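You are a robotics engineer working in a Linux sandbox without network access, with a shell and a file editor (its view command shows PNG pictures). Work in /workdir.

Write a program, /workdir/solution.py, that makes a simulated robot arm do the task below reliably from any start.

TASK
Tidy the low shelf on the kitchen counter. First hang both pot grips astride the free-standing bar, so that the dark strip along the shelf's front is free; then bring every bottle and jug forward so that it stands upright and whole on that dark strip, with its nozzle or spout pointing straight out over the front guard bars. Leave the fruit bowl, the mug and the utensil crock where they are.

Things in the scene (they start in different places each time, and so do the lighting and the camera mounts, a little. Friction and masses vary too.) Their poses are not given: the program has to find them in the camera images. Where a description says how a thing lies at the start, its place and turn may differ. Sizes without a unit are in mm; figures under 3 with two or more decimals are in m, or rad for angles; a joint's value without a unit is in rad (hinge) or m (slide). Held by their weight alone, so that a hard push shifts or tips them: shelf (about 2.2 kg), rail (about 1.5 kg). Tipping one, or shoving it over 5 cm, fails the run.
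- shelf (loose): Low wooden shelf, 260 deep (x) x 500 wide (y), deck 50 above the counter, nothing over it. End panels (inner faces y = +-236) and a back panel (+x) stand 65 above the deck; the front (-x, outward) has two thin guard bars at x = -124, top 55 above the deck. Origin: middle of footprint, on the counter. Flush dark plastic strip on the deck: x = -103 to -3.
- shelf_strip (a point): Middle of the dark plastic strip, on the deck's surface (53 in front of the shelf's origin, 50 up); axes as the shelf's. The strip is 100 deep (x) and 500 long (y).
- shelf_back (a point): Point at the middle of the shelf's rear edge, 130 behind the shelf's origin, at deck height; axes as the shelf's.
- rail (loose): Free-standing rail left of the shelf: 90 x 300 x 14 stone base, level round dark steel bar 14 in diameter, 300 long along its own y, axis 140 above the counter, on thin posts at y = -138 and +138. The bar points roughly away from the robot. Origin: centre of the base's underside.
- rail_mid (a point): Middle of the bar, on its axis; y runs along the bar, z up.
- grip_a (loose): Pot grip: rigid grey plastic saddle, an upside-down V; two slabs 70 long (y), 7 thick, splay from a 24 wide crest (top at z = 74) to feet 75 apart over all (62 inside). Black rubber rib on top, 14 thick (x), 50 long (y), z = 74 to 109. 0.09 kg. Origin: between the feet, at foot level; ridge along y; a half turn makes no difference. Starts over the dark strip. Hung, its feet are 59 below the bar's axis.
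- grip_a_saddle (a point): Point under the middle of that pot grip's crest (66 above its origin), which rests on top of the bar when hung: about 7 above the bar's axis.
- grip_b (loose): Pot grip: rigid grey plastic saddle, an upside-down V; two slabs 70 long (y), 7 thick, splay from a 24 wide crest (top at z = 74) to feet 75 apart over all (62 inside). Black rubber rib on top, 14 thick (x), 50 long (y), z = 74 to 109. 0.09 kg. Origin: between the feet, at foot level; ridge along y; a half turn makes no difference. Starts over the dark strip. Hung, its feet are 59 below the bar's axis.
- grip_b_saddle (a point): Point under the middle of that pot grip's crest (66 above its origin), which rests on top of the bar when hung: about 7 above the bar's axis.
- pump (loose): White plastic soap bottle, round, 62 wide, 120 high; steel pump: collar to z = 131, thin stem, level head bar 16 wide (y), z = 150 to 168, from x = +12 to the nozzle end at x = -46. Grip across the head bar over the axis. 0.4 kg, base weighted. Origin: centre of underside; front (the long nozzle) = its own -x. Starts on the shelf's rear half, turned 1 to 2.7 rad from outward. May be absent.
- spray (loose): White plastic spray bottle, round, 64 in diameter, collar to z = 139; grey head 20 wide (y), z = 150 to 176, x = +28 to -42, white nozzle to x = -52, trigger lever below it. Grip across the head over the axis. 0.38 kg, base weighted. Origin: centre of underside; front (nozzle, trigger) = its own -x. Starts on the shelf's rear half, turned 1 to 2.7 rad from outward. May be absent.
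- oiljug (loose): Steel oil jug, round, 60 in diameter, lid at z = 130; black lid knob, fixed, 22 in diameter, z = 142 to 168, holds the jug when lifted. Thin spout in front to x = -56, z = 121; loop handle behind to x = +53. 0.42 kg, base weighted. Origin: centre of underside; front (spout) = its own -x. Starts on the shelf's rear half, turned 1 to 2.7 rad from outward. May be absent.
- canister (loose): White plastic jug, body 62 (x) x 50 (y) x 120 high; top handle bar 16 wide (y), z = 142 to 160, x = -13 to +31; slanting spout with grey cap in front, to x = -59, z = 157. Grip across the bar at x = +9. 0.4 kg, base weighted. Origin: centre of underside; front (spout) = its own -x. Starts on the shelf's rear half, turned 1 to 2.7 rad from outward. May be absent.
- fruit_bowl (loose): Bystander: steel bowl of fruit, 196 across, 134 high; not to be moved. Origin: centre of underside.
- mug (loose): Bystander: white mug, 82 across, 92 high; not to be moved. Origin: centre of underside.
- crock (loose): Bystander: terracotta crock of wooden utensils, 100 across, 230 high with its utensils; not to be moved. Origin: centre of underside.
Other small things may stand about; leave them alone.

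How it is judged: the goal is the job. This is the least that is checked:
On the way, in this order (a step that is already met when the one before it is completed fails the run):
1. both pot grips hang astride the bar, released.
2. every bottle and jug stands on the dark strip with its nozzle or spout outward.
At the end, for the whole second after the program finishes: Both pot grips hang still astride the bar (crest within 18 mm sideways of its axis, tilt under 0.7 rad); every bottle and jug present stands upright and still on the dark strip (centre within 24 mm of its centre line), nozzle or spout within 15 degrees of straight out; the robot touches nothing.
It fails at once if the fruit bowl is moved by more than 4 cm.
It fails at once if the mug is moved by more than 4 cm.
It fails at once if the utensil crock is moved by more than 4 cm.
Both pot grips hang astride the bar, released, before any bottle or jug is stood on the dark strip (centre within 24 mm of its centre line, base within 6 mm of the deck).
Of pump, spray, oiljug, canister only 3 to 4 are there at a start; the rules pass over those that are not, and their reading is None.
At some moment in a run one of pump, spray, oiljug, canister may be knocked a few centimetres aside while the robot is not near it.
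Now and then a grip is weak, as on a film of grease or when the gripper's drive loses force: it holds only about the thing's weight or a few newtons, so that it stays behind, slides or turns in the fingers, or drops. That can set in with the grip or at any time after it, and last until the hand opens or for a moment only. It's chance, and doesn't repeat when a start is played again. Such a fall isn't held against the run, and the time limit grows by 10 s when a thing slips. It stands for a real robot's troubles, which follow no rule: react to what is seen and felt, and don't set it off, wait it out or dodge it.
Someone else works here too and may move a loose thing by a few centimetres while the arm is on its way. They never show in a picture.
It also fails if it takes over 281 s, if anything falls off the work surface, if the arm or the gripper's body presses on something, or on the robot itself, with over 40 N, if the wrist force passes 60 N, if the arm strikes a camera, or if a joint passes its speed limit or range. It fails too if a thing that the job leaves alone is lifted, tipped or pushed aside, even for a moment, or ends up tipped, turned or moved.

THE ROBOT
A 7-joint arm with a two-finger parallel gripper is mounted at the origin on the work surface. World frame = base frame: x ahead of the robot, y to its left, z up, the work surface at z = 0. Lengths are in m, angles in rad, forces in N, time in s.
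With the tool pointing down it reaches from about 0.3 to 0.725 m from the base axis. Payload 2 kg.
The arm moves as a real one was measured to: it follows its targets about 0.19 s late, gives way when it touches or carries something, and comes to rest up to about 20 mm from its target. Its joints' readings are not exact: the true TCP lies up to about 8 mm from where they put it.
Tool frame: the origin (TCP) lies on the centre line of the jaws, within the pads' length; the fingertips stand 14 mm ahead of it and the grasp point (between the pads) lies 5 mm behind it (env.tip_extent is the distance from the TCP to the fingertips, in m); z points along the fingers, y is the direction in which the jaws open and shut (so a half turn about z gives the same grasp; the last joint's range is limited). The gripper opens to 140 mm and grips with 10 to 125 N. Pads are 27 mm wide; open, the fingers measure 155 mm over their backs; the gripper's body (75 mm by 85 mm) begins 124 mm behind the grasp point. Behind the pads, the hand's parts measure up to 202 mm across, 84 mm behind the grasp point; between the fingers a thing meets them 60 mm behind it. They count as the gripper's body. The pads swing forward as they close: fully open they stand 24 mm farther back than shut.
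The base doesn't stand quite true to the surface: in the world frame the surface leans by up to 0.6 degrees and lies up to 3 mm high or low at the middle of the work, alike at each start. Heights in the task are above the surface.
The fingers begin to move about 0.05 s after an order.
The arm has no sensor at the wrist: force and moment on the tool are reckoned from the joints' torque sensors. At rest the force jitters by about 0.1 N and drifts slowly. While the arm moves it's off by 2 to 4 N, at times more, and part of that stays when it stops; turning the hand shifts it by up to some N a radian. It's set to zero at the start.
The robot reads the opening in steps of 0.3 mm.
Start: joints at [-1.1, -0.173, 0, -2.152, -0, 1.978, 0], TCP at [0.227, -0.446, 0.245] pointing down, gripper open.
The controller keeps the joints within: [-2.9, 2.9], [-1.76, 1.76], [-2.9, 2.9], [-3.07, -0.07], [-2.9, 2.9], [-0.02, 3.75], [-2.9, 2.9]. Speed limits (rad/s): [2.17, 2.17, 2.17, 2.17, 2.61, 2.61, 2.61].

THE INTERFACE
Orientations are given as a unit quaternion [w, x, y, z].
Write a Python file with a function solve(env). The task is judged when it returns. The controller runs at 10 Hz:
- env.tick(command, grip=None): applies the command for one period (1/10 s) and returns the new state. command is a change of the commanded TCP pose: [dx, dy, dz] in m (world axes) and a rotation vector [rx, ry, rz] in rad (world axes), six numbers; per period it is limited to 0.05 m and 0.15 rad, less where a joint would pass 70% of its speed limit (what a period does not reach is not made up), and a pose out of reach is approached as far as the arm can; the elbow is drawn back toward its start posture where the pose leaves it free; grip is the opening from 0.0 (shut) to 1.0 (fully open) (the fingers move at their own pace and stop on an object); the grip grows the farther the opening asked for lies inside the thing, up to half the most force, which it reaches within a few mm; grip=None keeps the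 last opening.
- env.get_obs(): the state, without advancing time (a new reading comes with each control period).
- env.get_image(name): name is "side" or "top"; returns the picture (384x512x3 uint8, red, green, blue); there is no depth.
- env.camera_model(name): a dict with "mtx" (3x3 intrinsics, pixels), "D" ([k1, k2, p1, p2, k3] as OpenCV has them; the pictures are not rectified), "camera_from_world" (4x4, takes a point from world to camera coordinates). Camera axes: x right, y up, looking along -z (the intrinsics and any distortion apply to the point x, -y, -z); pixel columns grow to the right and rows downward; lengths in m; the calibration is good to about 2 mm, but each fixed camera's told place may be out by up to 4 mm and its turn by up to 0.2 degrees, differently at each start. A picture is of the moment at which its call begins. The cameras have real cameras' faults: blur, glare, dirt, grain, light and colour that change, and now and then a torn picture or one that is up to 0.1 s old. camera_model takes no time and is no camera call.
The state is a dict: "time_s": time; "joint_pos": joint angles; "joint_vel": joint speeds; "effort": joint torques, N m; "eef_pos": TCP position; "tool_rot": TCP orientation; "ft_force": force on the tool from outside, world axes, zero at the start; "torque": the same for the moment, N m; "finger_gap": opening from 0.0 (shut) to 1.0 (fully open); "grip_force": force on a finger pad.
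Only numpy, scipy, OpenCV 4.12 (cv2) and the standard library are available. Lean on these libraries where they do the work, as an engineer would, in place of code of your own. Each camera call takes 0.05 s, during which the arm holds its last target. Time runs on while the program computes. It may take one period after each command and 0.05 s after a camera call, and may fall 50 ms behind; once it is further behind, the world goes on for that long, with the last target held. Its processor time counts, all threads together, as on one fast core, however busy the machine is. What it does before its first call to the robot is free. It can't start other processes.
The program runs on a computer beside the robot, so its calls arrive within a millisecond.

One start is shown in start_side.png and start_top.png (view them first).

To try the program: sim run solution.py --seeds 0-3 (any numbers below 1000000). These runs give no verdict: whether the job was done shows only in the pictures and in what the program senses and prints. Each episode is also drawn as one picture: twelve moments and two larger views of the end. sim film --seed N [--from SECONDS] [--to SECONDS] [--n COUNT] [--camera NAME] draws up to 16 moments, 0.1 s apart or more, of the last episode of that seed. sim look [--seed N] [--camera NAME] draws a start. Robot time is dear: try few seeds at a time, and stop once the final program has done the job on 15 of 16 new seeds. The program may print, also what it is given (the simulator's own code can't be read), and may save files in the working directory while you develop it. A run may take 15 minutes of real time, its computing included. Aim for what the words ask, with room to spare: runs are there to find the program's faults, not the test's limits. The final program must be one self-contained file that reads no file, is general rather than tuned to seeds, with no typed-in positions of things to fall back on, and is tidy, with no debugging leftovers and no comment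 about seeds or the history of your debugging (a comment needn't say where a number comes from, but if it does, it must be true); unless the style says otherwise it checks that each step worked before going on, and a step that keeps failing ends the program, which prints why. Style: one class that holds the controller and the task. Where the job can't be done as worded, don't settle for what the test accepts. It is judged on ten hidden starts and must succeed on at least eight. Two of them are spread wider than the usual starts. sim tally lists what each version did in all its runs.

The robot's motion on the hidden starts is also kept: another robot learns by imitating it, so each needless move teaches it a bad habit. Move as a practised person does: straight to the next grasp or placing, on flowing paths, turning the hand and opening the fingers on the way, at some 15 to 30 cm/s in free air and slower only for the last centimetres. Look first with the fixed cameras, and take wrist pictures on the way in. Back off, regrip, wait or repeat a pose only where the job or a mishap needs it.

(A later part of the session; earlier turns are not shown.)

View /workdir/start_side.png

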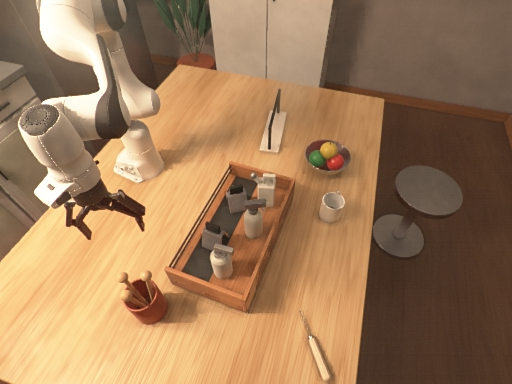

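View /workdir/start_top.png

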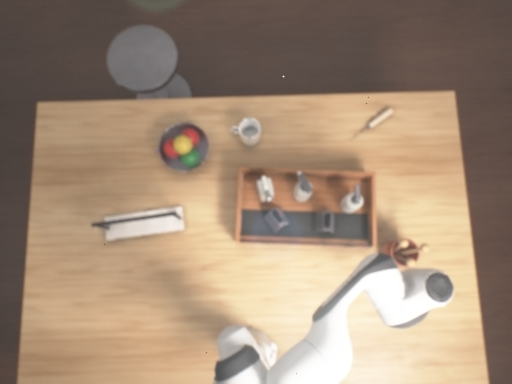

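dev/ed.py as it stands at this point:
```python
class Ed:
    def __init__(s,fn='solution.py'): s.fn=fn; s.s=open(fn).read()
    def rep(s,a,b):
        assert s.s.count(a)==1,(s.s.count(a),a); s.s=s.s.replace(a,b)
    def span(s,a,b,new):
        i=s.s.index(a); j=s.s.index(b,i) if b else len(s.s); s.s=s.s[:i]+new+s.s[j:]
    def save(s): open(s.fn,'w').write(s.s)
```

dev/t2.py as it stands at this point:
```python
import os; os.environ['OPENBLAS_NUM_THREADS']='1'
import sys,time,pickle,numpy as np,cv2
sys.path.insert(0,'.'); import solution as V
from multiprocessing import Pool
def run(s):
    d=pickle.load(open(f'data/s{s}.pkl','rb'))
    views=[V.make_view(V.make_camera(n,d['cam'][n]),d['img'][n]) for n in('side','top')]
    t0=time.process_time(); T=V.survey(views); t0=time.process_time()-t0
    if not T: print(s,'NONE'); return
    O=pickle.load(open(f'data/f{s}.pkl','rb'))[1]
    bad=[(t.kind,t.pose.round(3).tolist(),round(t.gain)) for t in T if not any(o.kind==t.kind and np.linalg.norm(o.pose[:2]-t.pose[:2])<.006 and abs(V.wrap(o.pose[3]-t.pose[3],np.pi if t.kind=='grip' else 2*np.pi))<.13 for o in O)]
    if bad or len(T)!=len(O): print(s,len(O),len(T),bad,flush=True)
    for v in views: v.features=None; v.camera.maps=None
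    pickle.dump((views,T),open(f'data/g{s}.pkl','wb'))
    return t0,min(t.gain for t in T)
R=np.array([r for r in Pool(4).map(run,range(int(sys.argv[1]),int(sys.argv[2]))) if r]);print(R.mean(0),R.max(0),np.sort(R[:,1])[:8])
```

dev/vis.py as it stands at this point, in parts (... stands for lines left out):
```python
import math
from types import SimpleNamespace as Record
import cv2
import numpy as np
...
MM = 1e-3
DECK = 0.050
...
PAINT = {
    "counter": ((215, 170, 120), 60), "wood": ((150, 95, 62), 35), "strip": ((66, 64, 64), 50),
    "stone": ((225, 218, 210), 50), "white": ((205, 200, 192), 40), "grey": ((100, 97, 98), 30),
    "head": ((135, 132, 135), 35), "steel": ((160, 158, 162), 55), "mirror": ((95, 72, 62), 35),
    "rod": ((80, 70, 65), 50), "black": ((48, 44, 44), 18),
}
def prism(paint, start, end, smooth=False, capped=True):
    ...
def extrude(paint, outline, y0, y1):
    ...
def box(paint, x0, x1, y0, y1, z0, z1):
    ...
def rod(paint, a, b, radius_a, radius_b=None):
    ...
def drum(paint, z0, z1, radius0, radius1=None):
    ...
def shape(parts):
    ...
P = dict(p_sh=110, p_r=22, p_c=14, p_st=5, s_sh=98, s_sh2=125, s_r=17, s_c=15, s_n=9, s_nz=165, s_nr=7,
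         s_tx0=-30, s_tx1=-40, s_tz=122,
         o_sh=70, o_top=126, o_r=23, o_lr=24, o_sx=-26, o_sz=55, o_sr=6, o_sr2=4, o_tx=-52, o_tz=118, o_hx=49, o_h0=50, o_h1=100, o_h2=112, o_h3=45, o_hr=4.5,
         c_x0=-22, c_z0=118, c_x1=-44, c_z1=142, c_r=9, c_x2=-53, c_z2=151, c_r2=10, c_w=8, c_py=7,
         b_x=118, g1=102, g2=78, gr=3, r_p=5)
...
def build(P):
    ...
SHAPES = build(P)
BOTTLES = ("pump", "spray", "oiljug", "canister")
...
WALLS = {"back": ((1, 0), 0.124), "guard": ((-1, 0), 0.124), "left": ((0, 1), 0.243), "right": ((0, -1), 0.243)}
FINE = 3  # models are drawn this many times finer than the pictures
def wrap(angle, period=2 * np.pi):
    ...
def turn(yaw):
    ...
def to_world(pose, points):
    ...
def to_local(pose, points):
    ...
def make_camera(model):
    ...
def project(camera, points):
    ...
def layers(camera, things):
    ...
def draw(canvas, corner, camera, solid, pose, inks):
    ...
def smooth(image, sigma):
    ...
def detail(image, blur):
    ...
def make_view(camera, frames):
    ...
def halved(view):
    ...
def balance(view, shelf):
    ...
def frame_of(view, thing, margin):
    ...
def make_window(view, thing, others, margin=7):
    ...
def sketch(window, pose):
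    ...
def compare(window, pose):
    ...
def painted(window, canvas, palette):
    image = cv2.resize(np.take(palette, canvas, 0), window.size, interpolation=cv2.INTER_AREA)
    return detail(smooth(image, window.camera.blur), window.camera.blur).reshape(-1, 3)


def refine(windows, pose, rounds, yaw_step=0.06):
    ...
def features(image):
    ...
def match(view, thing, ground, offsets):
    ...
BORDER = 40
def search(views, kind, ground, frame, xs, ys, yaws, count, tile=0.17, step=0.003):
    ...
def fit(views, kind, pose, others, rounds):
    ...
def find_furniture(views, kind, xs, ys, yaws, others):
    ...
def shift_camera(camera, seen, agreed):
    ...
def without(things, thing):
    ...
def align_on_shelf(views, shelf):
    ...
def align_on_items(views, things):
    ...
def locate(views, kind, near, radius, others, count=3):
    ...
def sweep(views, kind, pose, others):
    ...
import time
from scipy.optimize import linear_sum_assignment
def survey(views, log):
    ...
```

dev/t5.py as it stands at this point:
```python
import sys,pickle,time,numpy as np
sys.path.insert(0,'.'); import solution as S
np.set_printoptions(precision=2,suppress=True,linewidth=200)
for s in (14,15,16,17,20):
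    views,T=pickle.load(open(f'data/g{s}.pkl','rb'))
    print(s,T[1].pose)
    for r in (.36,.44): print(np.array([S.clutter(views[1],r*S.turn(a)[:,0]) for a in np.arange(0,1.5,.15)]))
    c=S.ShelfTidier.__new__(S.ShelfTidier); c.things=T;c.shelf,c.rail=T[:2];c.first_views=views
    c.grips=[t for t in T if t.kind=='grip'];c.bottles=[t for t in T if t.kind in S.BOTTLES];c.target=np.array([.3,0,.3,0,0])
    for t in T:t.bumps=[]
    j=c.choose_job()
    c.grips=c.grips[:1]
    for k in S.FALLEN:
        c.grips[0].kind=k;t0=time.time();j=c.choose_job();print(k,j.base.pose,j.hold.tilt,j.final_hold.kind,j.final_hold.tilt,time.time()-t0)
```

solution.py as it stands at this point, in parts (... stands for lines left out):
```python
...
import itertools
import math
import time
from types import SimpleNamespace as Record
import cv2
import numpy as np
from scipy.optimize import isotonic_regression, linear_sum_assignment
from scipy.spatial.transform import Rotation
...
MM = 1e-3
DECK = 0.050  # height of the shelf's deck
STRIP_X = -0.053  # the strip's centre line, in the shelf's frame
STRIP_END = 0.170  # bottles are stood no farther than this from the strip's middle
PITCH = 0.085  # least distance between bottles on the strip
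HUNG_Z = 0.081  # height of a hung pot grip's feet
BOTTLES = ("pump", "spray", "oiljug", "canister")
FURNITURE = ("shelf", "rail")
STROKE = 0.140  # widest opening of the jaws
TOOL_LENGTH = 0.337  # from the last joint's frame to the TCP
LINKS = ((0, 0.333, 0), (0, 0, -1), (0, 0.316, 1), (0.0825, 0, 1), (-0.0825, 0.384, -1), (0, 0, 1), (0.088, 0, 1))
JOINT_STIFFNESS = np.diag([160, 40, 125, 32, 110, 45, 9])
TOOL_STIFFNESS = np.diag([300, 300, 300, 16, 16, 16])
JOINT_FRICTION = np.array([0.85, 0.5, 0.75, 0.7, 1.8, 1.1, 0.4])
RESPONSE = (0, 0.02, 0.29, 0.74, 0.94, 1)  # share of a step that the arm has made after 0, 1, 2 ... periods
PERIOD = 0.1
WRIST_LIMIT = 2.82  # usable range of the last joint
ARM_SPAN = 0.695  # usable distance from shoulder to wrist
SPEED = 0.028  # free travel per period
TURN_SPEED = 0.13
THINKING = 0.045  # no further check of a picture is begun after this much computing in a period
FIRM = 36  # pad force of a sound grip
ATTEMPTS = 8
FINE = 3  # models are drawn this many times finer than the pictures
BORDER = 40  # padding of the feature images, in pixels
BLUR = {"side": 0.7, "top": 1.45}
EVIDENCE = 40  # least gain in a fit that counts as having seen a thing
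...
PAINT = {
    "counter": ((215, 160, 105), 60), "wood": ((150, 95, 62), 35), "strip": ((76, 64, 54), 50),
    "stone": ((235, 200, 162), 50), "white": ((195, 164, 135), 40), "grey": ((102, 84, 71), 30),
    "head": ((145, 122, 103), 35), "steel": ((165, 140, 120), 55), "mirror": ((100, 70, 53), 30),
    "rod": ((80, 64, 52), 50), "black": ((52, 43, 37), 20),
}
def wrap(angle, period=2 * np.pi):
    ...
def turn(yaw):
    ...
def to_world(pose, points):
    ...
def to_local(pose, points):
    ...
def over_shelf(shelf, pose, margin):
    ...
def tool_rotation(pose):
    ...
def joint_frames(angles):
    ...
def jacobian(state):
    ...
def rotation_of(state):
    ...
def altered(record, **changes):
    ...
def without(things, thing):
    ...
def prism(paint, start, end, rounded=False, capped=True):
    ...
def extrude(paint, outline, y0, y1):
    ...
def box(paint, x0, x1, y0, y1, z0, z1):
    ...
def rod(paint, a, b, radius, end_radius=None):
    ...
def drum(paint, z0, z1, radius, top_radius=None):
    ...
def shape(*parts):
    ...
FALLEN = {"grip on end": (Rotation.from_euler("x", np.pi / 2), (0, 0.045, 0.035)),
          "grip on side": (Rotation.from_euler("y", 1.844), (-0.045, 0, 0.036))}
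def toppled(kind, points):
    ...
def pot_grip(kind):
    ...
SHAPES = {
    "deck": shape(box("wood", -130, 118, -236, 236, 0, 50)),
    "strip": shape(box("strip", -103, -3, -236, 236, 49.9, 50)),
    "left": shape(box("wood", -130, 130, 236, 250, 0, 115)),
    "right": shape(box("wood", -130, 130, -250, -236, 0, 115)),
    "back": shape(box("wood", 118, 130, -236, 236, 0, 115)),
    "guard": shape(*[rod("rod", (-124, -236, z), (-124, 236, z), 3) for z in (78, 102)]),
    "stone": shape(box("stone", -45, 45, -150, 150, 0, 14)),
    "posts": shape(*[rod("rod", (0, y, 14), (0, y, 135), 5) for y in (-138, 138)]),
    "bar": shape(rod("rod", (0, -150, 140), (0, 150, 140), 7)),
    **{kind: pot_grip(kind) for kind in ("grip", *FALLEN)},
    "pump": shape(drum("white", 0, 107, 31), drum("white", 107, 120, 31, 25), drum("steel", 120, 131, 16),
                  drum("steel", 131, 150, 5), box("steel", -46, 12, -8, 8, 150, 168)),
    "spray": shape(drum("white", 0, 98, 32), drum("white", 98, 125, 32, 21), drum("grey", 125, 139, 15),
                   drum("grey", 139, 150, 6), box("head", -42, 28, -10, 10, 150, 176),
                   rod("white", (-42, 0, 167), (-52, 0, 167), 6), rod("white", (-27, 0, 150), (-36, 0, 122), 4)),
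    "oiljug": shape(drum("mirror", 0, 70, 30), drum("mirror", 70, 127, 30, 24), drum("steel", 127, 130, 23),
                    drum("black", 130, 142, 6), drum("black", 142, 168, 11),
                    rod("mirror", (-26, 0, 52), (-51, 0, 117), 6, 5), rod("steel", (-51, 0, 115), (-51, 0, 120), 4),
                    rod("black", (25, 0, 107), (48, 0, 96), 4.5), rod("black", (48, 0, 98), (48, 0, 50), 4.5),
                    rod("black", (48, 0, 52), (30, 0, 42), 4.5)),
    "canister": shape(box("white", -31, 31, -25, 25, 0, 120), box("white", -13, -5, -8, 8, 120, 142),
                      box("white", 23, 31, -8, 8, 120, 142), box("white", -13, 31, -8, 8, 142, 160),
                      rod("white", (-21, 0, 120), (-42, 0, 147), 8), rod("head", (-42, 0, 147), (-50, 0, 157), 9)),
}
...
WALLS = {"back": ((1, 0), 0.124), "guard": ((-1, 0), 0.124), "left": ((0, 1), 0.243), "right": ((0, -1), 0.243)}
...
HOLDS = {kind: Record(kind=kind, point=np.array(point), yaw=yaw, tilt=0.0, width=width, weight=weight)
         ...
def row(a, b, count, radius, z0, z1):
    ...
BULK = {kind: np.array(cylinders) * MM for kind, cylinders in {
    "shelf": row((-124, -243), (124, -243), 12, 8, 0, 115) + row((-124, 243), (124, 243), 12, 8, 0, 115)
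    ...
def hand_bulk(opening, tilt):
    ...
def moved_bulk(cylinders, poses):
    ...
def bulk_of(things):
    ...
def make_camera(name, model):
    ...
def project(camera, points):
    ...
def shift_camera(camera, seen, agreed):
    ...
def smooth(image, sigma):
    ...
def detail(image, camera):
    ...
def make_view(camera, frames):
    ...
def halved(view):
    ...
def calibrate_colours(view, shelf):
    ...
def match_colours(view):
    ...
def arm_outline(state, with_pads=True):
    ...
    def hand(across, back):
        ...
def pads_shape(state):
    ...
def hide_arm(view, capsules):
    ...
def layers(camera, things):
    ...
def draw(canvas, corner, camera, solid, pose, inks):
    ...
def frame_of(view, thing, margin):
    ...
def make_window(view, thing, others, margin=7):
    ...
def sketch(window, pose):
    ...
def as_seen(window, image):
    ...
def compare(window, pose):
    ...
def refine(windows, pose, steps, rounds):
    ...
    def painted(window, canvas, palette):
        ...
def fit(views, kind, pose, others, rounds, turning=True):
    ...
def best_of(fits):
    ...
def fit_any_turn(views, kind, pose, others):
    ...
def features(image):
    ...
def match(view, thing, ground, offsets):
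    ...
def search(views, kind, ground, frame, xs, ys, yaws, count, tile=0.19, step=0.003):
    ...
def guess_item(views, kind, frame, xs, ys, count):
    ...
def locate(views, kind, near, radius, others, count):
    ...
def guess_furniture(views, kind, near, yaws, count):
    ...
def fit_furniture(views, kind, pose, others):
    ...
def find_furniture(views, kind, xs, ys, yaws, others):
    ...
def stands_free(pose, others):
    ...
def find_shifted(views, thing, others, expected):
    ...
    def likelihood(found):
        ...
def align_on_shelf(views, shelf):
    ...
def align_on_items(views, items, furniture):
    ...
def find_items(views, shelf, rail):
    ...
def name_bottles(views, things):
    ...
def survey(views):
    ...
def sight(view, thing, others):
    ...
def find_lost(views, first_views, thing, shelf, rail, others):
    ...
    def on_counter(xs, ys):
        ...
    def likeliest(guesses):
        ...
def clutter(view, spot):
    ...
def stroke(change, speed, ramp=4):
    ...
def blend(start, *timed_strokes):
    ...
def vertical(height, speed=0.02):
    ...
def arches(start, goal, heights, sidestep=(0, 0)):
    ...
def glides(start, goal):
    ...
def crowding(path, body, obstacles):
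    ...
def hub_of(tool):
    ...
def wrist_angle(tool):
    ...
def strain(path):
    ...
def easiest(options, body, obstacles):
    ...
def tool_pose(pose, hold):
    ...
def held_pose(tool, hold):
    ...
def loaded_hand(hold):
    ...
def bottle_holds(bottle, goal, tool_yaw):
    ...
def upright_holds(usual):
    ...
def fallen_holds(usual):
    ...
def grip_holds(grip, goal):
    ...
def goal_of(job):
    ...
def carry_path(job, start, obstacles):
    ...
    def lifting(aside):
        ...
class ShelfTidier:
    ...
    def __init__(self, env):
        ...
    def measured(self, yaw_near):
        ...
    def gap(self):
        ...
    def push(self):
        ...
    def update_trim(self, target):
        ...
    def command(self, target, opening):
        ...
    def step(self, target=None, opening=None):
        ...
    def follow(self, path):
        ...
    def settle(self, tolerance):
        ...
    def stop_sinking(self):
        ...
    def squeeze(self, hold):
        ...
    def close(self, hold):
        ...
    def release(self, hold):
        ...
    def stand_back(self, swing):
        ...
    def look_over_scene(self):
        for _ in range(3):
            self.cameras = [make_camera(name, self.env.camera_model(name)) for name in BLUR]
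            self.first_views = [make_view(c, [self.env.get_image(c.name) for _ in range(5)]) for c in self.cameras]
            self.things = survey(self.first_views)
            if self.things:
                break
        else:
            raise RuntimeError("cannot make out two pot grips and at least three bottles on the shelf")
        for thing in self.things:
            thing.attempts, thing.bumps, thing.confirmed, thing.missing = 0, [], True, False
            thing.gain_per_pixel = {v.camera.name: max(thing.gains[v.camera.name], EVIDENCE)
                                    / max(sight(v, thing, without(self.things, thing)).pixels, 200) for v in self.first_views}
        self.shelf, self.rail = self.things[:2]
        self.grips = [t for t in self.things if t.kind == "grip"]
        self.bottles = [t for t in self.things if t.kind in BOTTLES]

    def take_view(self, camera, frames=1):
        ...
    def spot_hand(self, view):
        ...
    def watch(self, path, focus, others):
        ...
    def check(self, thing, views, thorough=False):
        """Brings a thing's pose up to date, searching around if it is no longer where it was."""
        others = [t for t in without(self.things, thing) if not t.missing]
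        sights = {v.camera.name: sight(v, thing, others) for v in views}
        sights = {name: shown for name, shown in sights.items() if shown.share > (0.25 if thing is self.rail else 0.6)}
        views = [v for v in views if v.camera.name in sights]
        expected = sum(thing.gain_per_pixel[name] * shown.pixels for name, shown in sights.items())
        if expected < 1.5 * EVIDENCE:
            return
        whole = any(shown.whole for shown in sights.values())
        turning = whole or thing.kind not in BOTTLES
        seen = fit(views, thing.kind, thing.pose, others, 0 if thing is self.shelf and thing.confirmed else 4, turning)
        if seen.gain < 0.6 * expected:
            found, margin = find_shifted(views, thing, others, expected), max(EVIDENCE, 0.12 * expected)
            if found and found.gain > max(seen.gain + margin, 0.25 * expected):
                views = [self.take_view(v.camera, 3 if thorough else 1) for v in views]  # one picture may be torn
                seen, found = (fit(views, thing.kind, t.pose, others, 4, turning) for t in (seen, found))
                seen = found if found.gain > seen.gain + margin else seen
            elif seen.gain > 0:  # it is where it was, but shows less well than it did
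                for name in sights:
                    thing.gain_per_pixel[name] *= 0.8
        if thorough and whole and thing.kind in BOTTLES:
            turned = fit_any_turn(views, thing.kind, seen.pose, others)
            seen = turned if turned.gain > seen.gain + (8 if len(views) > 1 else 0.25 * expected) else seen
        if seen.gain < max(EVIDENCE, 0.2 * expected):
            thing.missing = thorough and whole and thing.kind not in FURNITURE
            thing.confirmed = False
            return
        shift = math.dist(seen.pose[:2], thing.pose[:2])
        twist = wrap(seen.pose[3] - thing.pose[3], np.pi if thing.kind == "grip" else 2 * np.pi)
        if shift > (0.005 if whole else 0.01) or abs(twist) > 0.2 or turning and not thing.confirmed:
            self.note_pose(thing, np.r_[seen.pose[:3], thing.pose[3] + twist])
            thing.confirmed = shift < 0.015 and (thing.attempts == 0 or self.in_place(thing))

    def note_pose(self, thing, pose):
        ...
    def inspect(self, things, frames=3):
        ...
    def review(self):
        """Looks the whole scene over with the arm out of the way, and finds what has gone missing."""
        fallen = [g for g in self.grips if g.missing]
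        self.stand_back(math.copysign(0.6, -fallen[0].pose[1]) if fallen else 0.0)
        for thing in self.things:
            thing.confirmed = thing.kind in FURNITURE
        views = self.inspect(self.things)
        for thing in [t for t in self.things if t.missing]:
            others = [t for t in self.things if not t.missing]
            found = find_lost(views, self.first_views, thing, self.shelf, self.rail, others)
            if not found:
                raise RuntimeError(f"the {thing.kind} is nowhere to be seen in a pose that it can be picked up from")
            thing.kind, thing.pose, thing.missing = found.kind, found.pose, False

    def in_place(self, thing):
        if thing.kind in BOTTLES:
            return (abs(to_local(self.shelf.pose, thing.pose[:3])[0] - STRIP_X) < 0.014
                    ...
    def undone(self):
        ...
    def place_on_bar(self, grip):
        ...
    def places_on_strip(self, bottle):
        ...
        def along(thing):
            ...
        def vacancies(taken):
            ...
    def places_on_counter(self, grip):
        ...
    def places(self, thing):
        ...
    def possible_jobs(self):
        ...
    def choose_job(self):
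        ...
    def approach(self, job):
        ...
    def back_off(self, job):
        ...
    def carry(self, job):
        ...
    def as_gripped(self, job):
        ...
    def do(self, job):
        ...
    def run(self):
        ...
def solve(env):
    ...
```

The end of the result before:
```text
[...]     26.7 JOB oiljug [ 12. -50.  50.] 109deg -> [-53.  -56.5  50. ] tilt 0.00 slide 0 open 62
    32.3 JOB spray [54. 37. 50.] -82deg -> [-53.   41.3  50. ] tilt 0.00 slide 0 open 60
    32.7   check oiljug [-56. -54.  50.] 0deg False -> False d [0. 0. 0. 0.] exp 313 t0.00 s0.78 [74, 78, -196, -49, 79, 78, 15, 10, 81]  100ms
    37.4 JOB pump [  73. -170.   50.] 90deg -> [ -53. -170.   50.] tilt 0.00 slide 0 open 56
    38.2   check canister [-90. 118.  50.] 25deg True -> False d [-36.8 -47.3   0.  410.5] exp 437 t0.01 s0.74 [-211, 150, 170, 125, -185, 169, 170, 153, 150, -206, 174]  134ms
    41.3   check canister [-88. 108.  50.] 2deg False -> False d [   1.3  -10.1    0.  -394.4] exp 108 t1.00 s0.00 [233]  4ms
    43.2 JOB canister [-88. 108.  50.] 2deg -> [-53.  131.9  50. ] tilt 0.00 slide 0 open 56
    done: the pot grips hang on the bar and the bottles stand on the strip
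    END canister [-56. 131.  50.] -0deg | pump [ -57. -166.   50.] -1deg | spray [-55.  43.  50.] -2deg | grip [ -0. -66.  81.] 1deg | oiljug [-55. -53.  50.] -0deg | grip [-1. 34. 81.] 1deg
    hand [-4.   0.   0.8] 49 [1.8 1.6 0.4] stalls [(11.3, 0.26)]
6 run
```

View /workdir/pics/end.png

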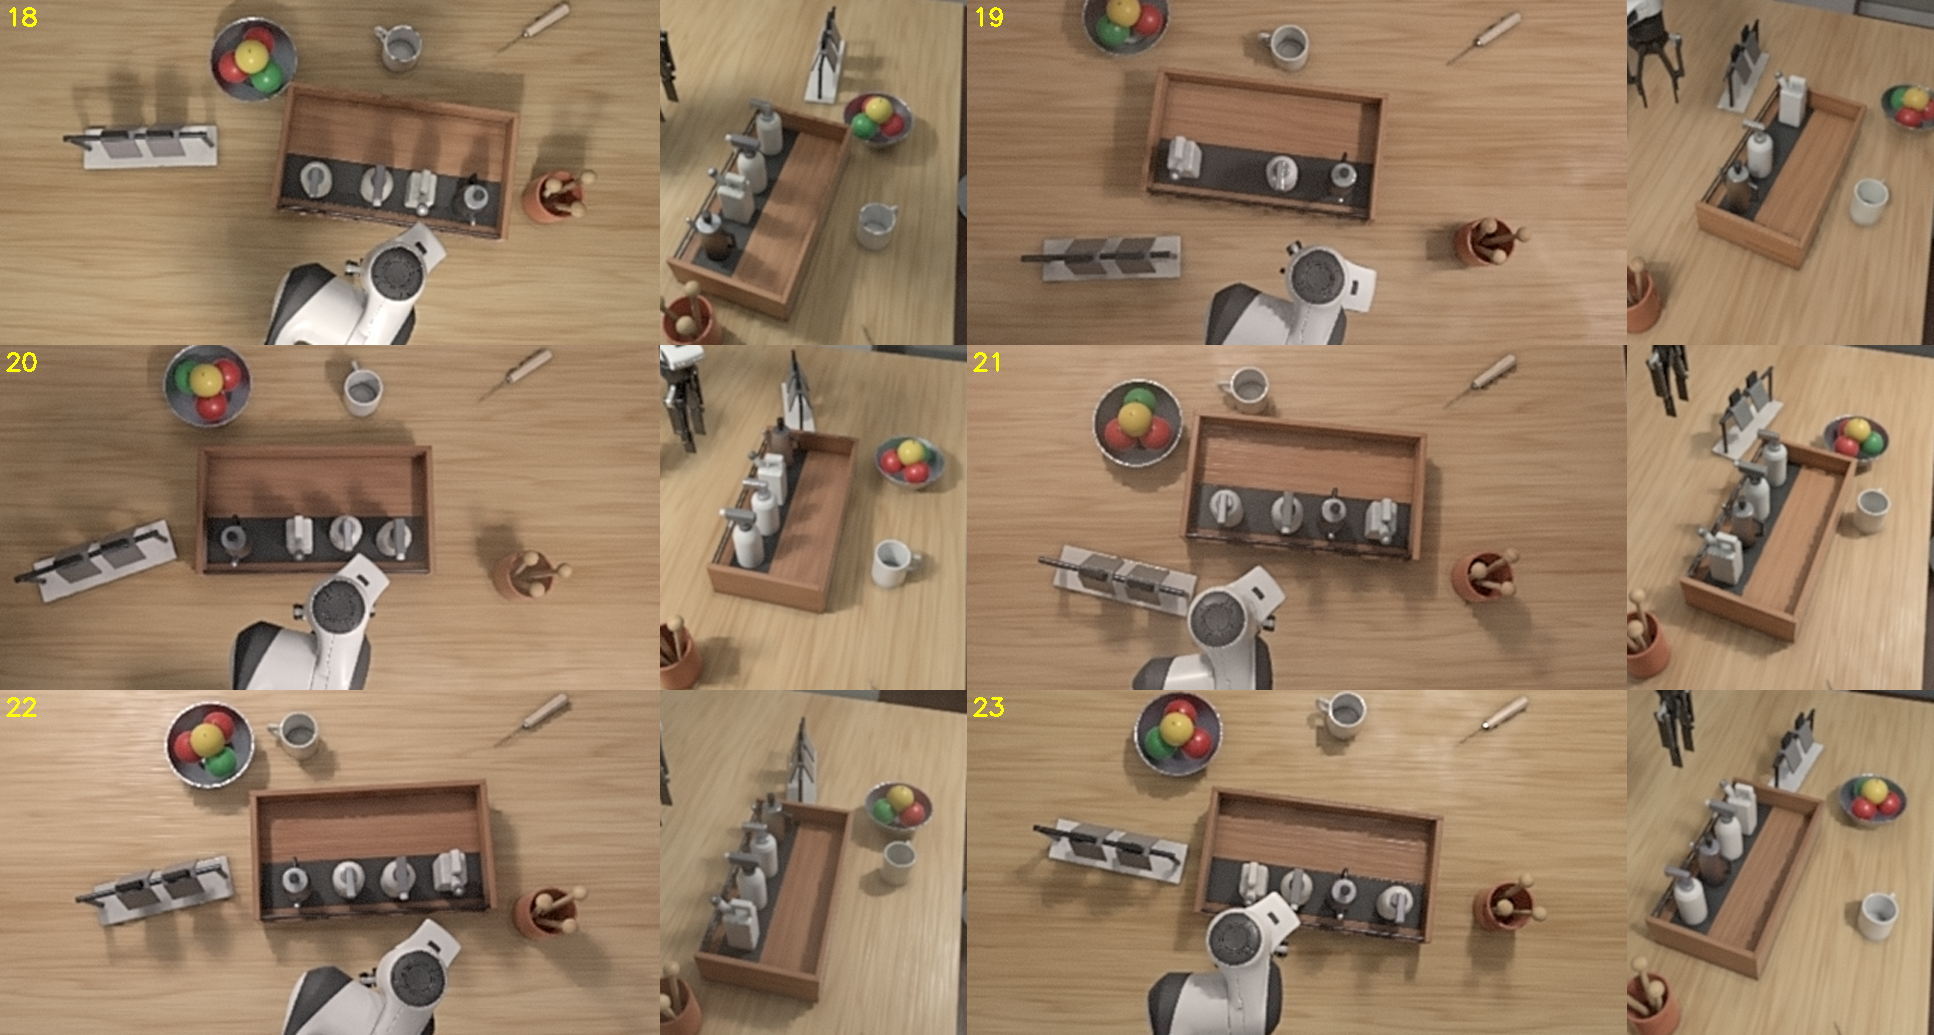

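```bash
cd /workdir && cat > dev/spd.py <<'EOF'
import sys,pickle,numpy as np,cv2
sys.path.insert(0,'.')
rows=[]
for s in sys.argv[1:]:
    log=pickle.load(open(f'data/r{s}.pkl','rb'))[0]
    t=np.array([l[3]['time_s'] for l in log]);p=np.array([l[3]['eef_pos'] for l in log]);q=np.array([l[3]['joint_pos'][6] for l in log])
    g=np.array([l[3]['finger_gap'] for l in log]);F=np.array([l[3]['grip_force'] for l in log])
    v=np.r_[0,np.linalg.norm(np.diff(p,axis=0),axis=1)/np.diff(t)]
    im=np.full((220,1800,3),255,np.uint8)
    for k in range(0,56,5): cv2.line(im,(k*33,0),(k*33,220),(220,220,220));cv2.putText(im,str(k),(k*33,12),0,.4,(0,0,0))
    for y,c in((v/.45,(0,0,255)),(p[:,2]/.45,(255,0,0)),(q/6+.5,(0,150,0)),(g,(0,0,0)),(F/300,(0,160,255))):
        cv2.polylines(im,[np.c_[t*33,215-y*210].astype(np.int32)],False,c,1,cv2.LINE_AA)
    rows.append(im)
cv2.imwrite('pics/spd.png',np.vstack(rows))
EOF
python3 dev/spd.py 18 19 20 21 23; awk 'length>120{print FILENAME": "FNR": "length}' solution.py; python3 -m pyflakes solution.py 2>&1 | head; for n in $(grep -oE '^(def |)[A-Za-z_]+' solution.py | sed 's/def //' | sort -u); do c=$(grep -cw $n solution.py); [ $c -lt 2 ] && echo unused $n; done
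```

View /workdir/pics/spd.png

```text
solution.py: 238: 123
solution.py: 240: 121
solution.py: 241: 123
solution.py: 252: 128
solution.py: 313: 122
solution.py: 393: 133
solution.py: 465: 123
solution.py: 481: 122
solution.py: 487: 122
solution.py: 555: 124
solution.py: 593: 125
solution.py: 600: 123
solution.py: 604: 121
solution.py: 627: 124
solution.py: 709: 122
solution.py: 795: 122
solution.py: 805: 128
solution.py: 831: 125
solution.py: 988: 122
solution.py: 995: 124
solution.py: 1073: 123
solution.py: 1090: 126
solution.py: 1171: 122
solution.py: 1225: 122
solution.py: 1237: 121
solution.py: 1244: 131
unused Things
unused class
unused cv
```

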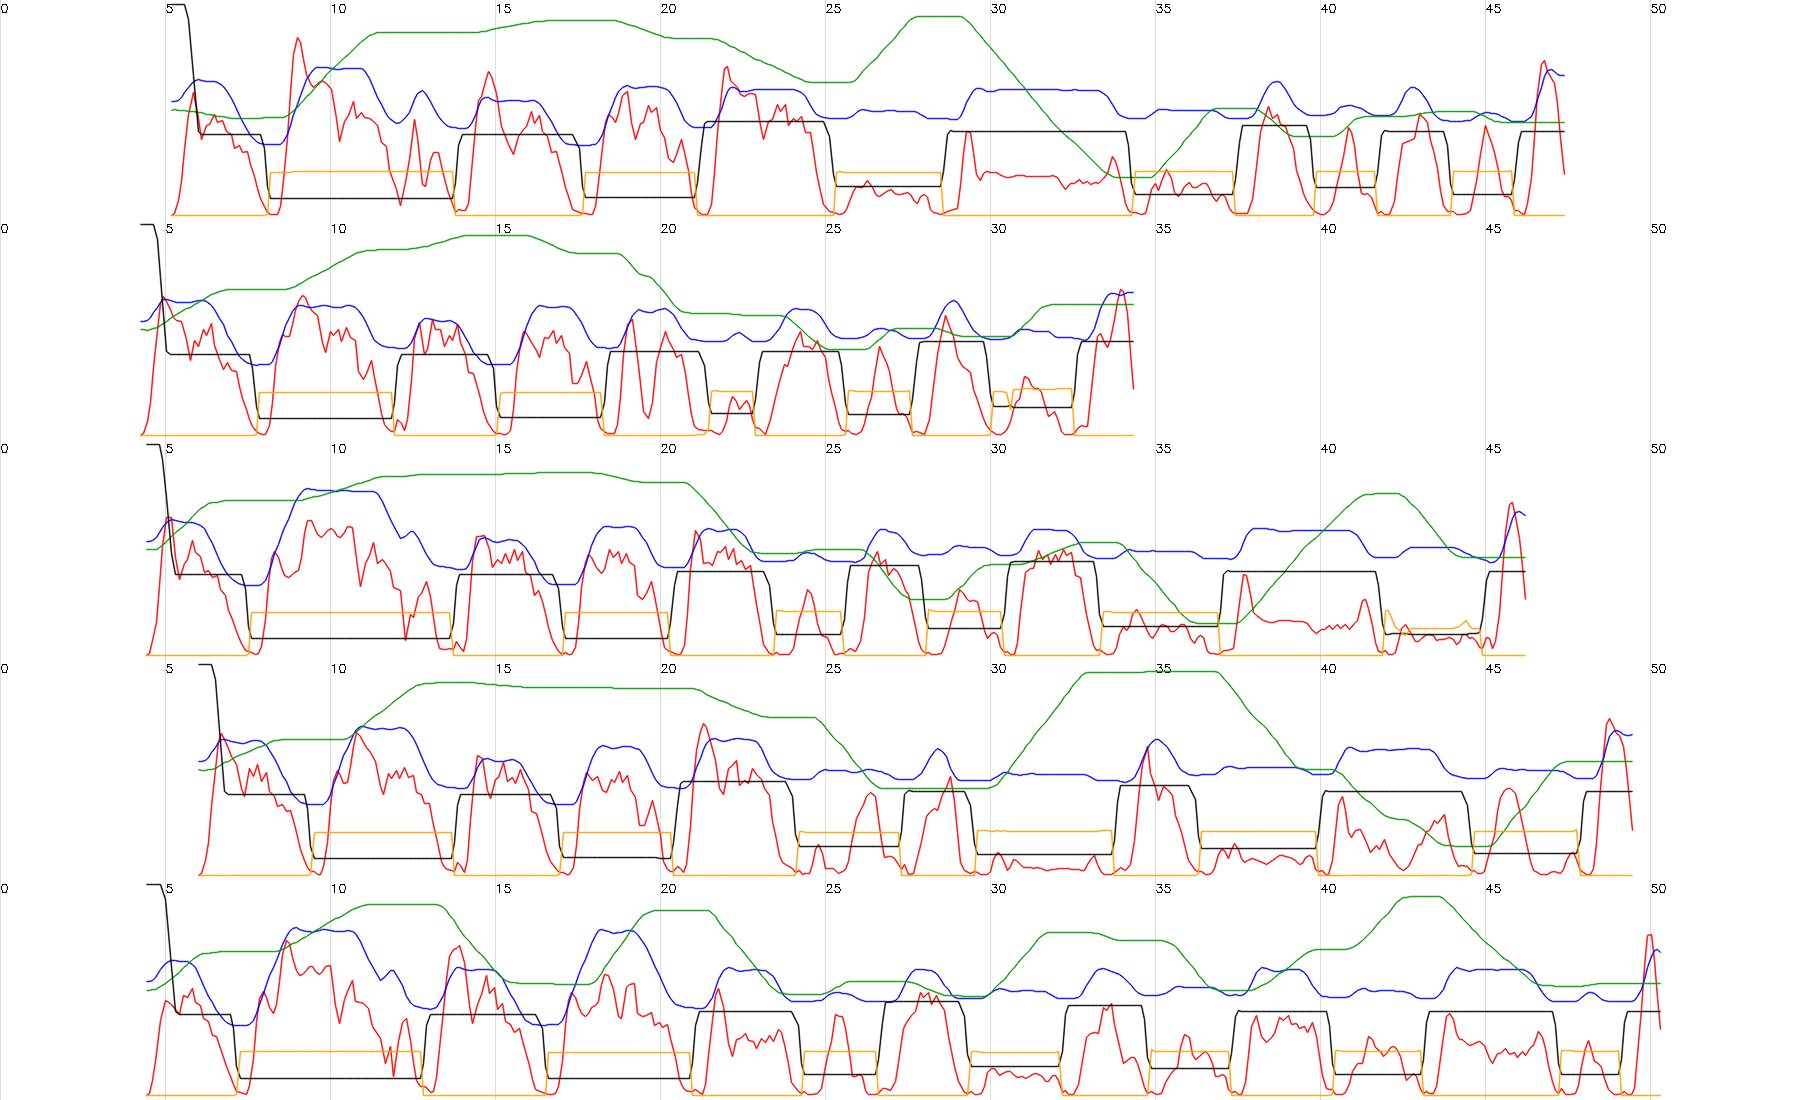

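```bash
cd /workdir && awk 'length>120{print FNR": "$0}' solution.py
```

```text
238:     "grip on side": row((-30, -18), (-30, 18), 2, 20, 0, 72) + row((8, -18), (8, 18), 2, 17, 0, 45) + [(42, 0, 24, 0, 22)],
240:     "spray": [(0, 0, 32, 0, 120), (0, 0, 16, 120, 139), (-34, 0, 8, 118, 150)] + row((-43, 0), (19, 0), 5, 10, 150, 176),
241:     "oiljug": [(0, 0, 30, 0, 130), (0, 0, 11, 130, 168), (-36, 0, 8, 55, 105), (-49, 0, 7, 90, 122), (43, 0, 10, 36, 112)],
252:     pieces = [(x, side * y, *size) for x, y, *size in finger for side in (-1, 1)] + [(0, 0, 45, 125, 200), (0, 0, 60, 200, 280)]
313:     camera = Record(name=full.name, matrix=np.diag([0.5, 0.5, 1]) @ full.matrix, eye=full.eye, blur=0.7, noise=full.noise)
393:     return [(thing, SHAPES[name] if name in SHAPES else thing.shape) for _, thing, name in sorted(order, key=lambda entry: entry[0])]
465:     cover = np.bincount(window.pixel * len(used) + cv2.LUT(canvas, column).ravel(), minlength=len(window.seen) * len(used))
481:     return Record(cost=worth * float(cost), rest=rest, weight=weight * (worth / variance), palette=palette, canvas=canvas)
487:         return as_seen(window, cv2.resize(np.take(palette, canvas, 0), window.size, interpolation=cv2.INTER_AREA)).ravel()
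555:         view.features = cv2.copyMakeBorder(features(view.image) * view.clear[..., None], *[BORDER] * 4, cv2.BORDER_CONSTANT)
593:         return search(views, kind, "strip" if frame[2] == DECK else "wood", frame, xs, ys, np.arange(10) * np.pi / 10, count)
600:     return best_of(fit(views, kind, pose, others, 3) for pose in [near] + guess_item(views, kind, near, span, span, count))
604:     return search([halved(view) for view in views], kind, "counter", near, (-0.051, 0.052), (-0.051, 0.052), yaws, count)
627:         guesses = guess_furniture(views, thing.kind, thing.pose, np.array([-0.07, 0, 0.07]), 1 + 2 * (thing.kind == "rail"))
709:     shelf.pose = best_of(fit(views, "shelf", shelf.pose + (dx, 0, 0, 0), things[1:], 3) for dx in (-0.006, 0, 0.006)).pose
795:             path = blend(start, (0, rise), (0, swerve), (wait, cross), (down, sink), (down + max(len(sink) - 3, 0), land))
805:                [(2, shift), (len(shift), twist)], [(2, twist), (2 + len(twist) // 2, shift)], [(2, twist), (len(twist), shift)]]
831:     return tool[..., :3] + TOOL_LENGTH * np.stack([np.sin(tilt) * np.cos(yaw), np.sin(tilt) * np.sin(yaw), np.cos(tilt)], -1)
988:         due = self.history[0, 1:] + np.interp(ages, range(len(RESPONSE)), RESPONSE) @ np.diff(self.history[:, 1:], axis=0)
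995:         motion = np.r_[target[:3] - self.target[:3], (tool_rotation(target) * tool_rotation(self.target).inv()).as_rotvec()]
1073:         _, path = easiest(arches(self.target, goal, [height]), hand_bulk(self.gap(), self.target[4]), bulk_of(self.things))
1090:                                     / max(sight(v, thing, without(self.things, thing)).pixels, 200) for v in self.first_views}
1171:             grip.pose = np.r_[to_world(pose, to_local(thing.pose, grip.pose[:3])), grip.pose[3] + pose[3] - thing.pose[3]]
1225:         even = np.clip(isotonic_regression([along(b) for b in lined_up] - spacing).x, -STRIP_END, STRIP_END - spacing[-1])
1237:         """(effort, base, place) for bare spots to set a fallen pot grip down, so turned that the hand leans sideways."""
1244:                 places.append((effort + 30 * math.dist(pose[:2], grip.pose[:2]), Record(kind="counter", pose=pose), (0, 0, 0.003)))
```

```bash
cd /workdir && cp solution.py dev/v6.py && cat > dev/e13.py <<'EOF'
L=open('solution.py').read().split('\n')
new={
238:'''    "grip on side": row((-30, -18), (-30, 18), 2, 20, 0, 72) + row((8, -18), (8, 18), 2, 17, 0, 45)
    + [(42, 0, 24, 0, 22)],''',
240:'''    "spray": [(0, 0, 32, 0, 120), (0, 0, 16, 120, 139), (-34, 0, 8, 118, 150)]
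    + row((-43, 0), (19, 0), 5, 10, 150, 176),''',
241:'''    "oiljug": [(0, 0, 30, 0, 130), (0, 0, 11, 130, 168), (-36, 0, 8, 55, 105), (-49, 0, 7, 90, 122),
               (43, 0, 10, 36, 112)],''',
252:'''    pieces = [(x, side * y, *size) for x, y, *size in finger for side in (-1, 1)]
    pieces += [(0, 0, 45, 125, 200), (0, 0, 60, 200, 280)]''',
313:'''    camera = altered(full, matrix=np.diag([0.5, 0.5, 1]) @ full.matrix, focal=full.focal / 2, blur=0.7)''',
393:'''    order.sort(key=lambda entry: entry[0])
    return [(thing, SHAPES[name] if name in SHAPES else thing.shape) for _, thing, name in order]''',
465:'''    slots = window.pixel * len(used) + cv2.LUT(canvas, column).ravel()
    cover = np.bincount(slots, minlength=len(window.seen) * len(used))''',
481:'''    weight *= worth / variance
    return Record(cost=worth * float(cost), rest=rest, weight=weight, palette=palette, canvas=canvas)''',
487:'''        image = cv2.resize(np.take(palette, canvas, 0), window.size, interpolation=cv2.INTER_AREA)
        return as_seen(window, image).ravel()''',
555:'''        visible = features(view.image) * view.clear[..., None]
        view.features = cv2.copyMakeBorder(visible, *[BORDER] * 4, cv2.BORDER_CONSTANT)''',
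593:'''        ground = "strip" if frame[2] == DECK else "wood"
        return search(views, kind, ground, frame, xs, ys, np.arange(10) * np.pi / 10, count)''',
600:'''    guesses = [near, *guess_item(views, kind, near, span, span, count)]
    return best_of(fit(views, kind, pose, others, 3) for pose in guesses)''',
604:'''    span = (-0.051, 0.052)
    return search([halved(view) for view in views], kind, "counter", near, span, span, yaws, count)''',
627:'''        count = 3 if thing.kind == "rail" else 1
        guesses = guess_furniture(views, thing.kind, thing.pose, np.array([-0.07, 0, 0.07]), count)''',
709:'''    guesses = [shelf.pose + (dx, 0, 0, 0) for dx in (-0.006, 0, 0.006)]
    shelf.pose = best_of(fit(views, "shelf", pose, things[1:], 3) for pose in guesses).pose''',
795:'''            landing = down + max(len(sink) - 3, 0)
            path = blend(start, (0, rise), (0, swerve), (wait, cross), (down, sink), (landing, land))''',
805:'''               [(2, shift), (len(shift), twist)], [(2, twist), (2 + len(twist) // 2, shift)],
               [(2, twist), (len(twist), shift)]]''',
831:'''    axis = np.stack([np.sin(tilt) * np.cos(yaw), np.sin(tilt) * np.sin(yaw), np.cos(tilt)], -1)
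    return tool[..., :3] + TOOL_LENGTH * axis''',
988:'''        targets = self.history[:, 1:]
        due = targets[0] + np.interp(ages, range(len(RESPONSE)), RESPONSE) @ np.diff(targets, axis=0)''',
995:'''        turning = tool_rotation(target) * tool_rotation(self.target).inv()
        motion = np.r_[target[:3] - self.target[:3], turning.as_rotvec()]''',
1073:'''        hand = hand_bulk(self.gap(), self.target[4])
        _, path = easiest(arches(self.target, goal, [height]), hand, bulk_of(self.things))''',
1089:'''            shown = {v.camera.name: sight(v, thing, without(self.things, thing)).pixels for v in self.first_views}''',
1090:'''            thing.gain_per_pixel = {name: max(thing.gains[name], EVIDENCE) / max(shown[name], 200) for name in shown}''',
1171:'''            place = to_world(pose, to_local(thing.pose, grip.pose[:3]))
            grip.pose = np.r_[place, grip.pose[3] + pose[3] - thing.pose[3]]''',
1225:'''        even = isotonic_regression([along(b) for b in lined_up] - spacing).x.clip(-STRIP_END, STRIP_END - spacing[-1])''',
1237:'        """(effort, base, place) for bare spots to set a fallen pot grip down with the hand leaning sideways."""',
1244:'''                effort += 30 * math.dist(pose[:2], grip.pose[:2])
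                places.append((effort, Record(kind="counter", pose=pose), (0, 0, 0.003)))''',
}
assert 'gain_per_pixel' in L[1088]
for n,t in new.items(): L[n-1]=t
open('solution.py','w').write('\n'.join(L))
from ed import Ed
e=Ed()
e.rep('''found.kind, found.pose, False
''','''found.kind, found.pose, False
        views = [self.take_view(camera, 3) for camera in self.cameras]
        for bottle in self.bottles:  # one may have been knocked in the meantime
            self.check(bottle, views)
''')
e.save()
EOF
PYTHONPATH=dev python3 dev/e13.py && python3 -c "import solution" && awk 'length>120{print FNR}' solution.py && python3 dev/t2.py 0 24 && python3 dev/t5.py | head -5 && wc -l solution.py
```

```text
0 8 8 [('shelf', [0.474, -0.158, 0.0, -0.135], 7406)]
21 7 8 [('rail', [0.397, 0.311, 0.0, -0.25], 2224), ('canister', [0.56, -0.243, 0.05, 3.231], 442), ('grip', [0.524, -0.129, 0.05, 0.466], 98)]
[  3.88915504 251.67427344] [  5.31337123 438.03079533] [ 90.72807461  98.33550119 127.97358261 151.67729035 194.3363507
 210.53118989 211.75406687 230.83750623]
14 [0.59 0.36 0.   0.16]
[0.55 0.55 0.48 0.35 0.05 0.07 0.07 0.09 0.06 0.05]
[0.56 0.55 0.47 0.08 0.07 0.05 0.07 0.07 0.07 0.05]
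grip on end [0.32 0.3  0.   0.75] -0.3 grip on end -0.3 0.03373885154724121
grip on side [0.32 0.3  0.   2.32] 0 grip on side 0 0.041049957275390625
1440 solution.py
```

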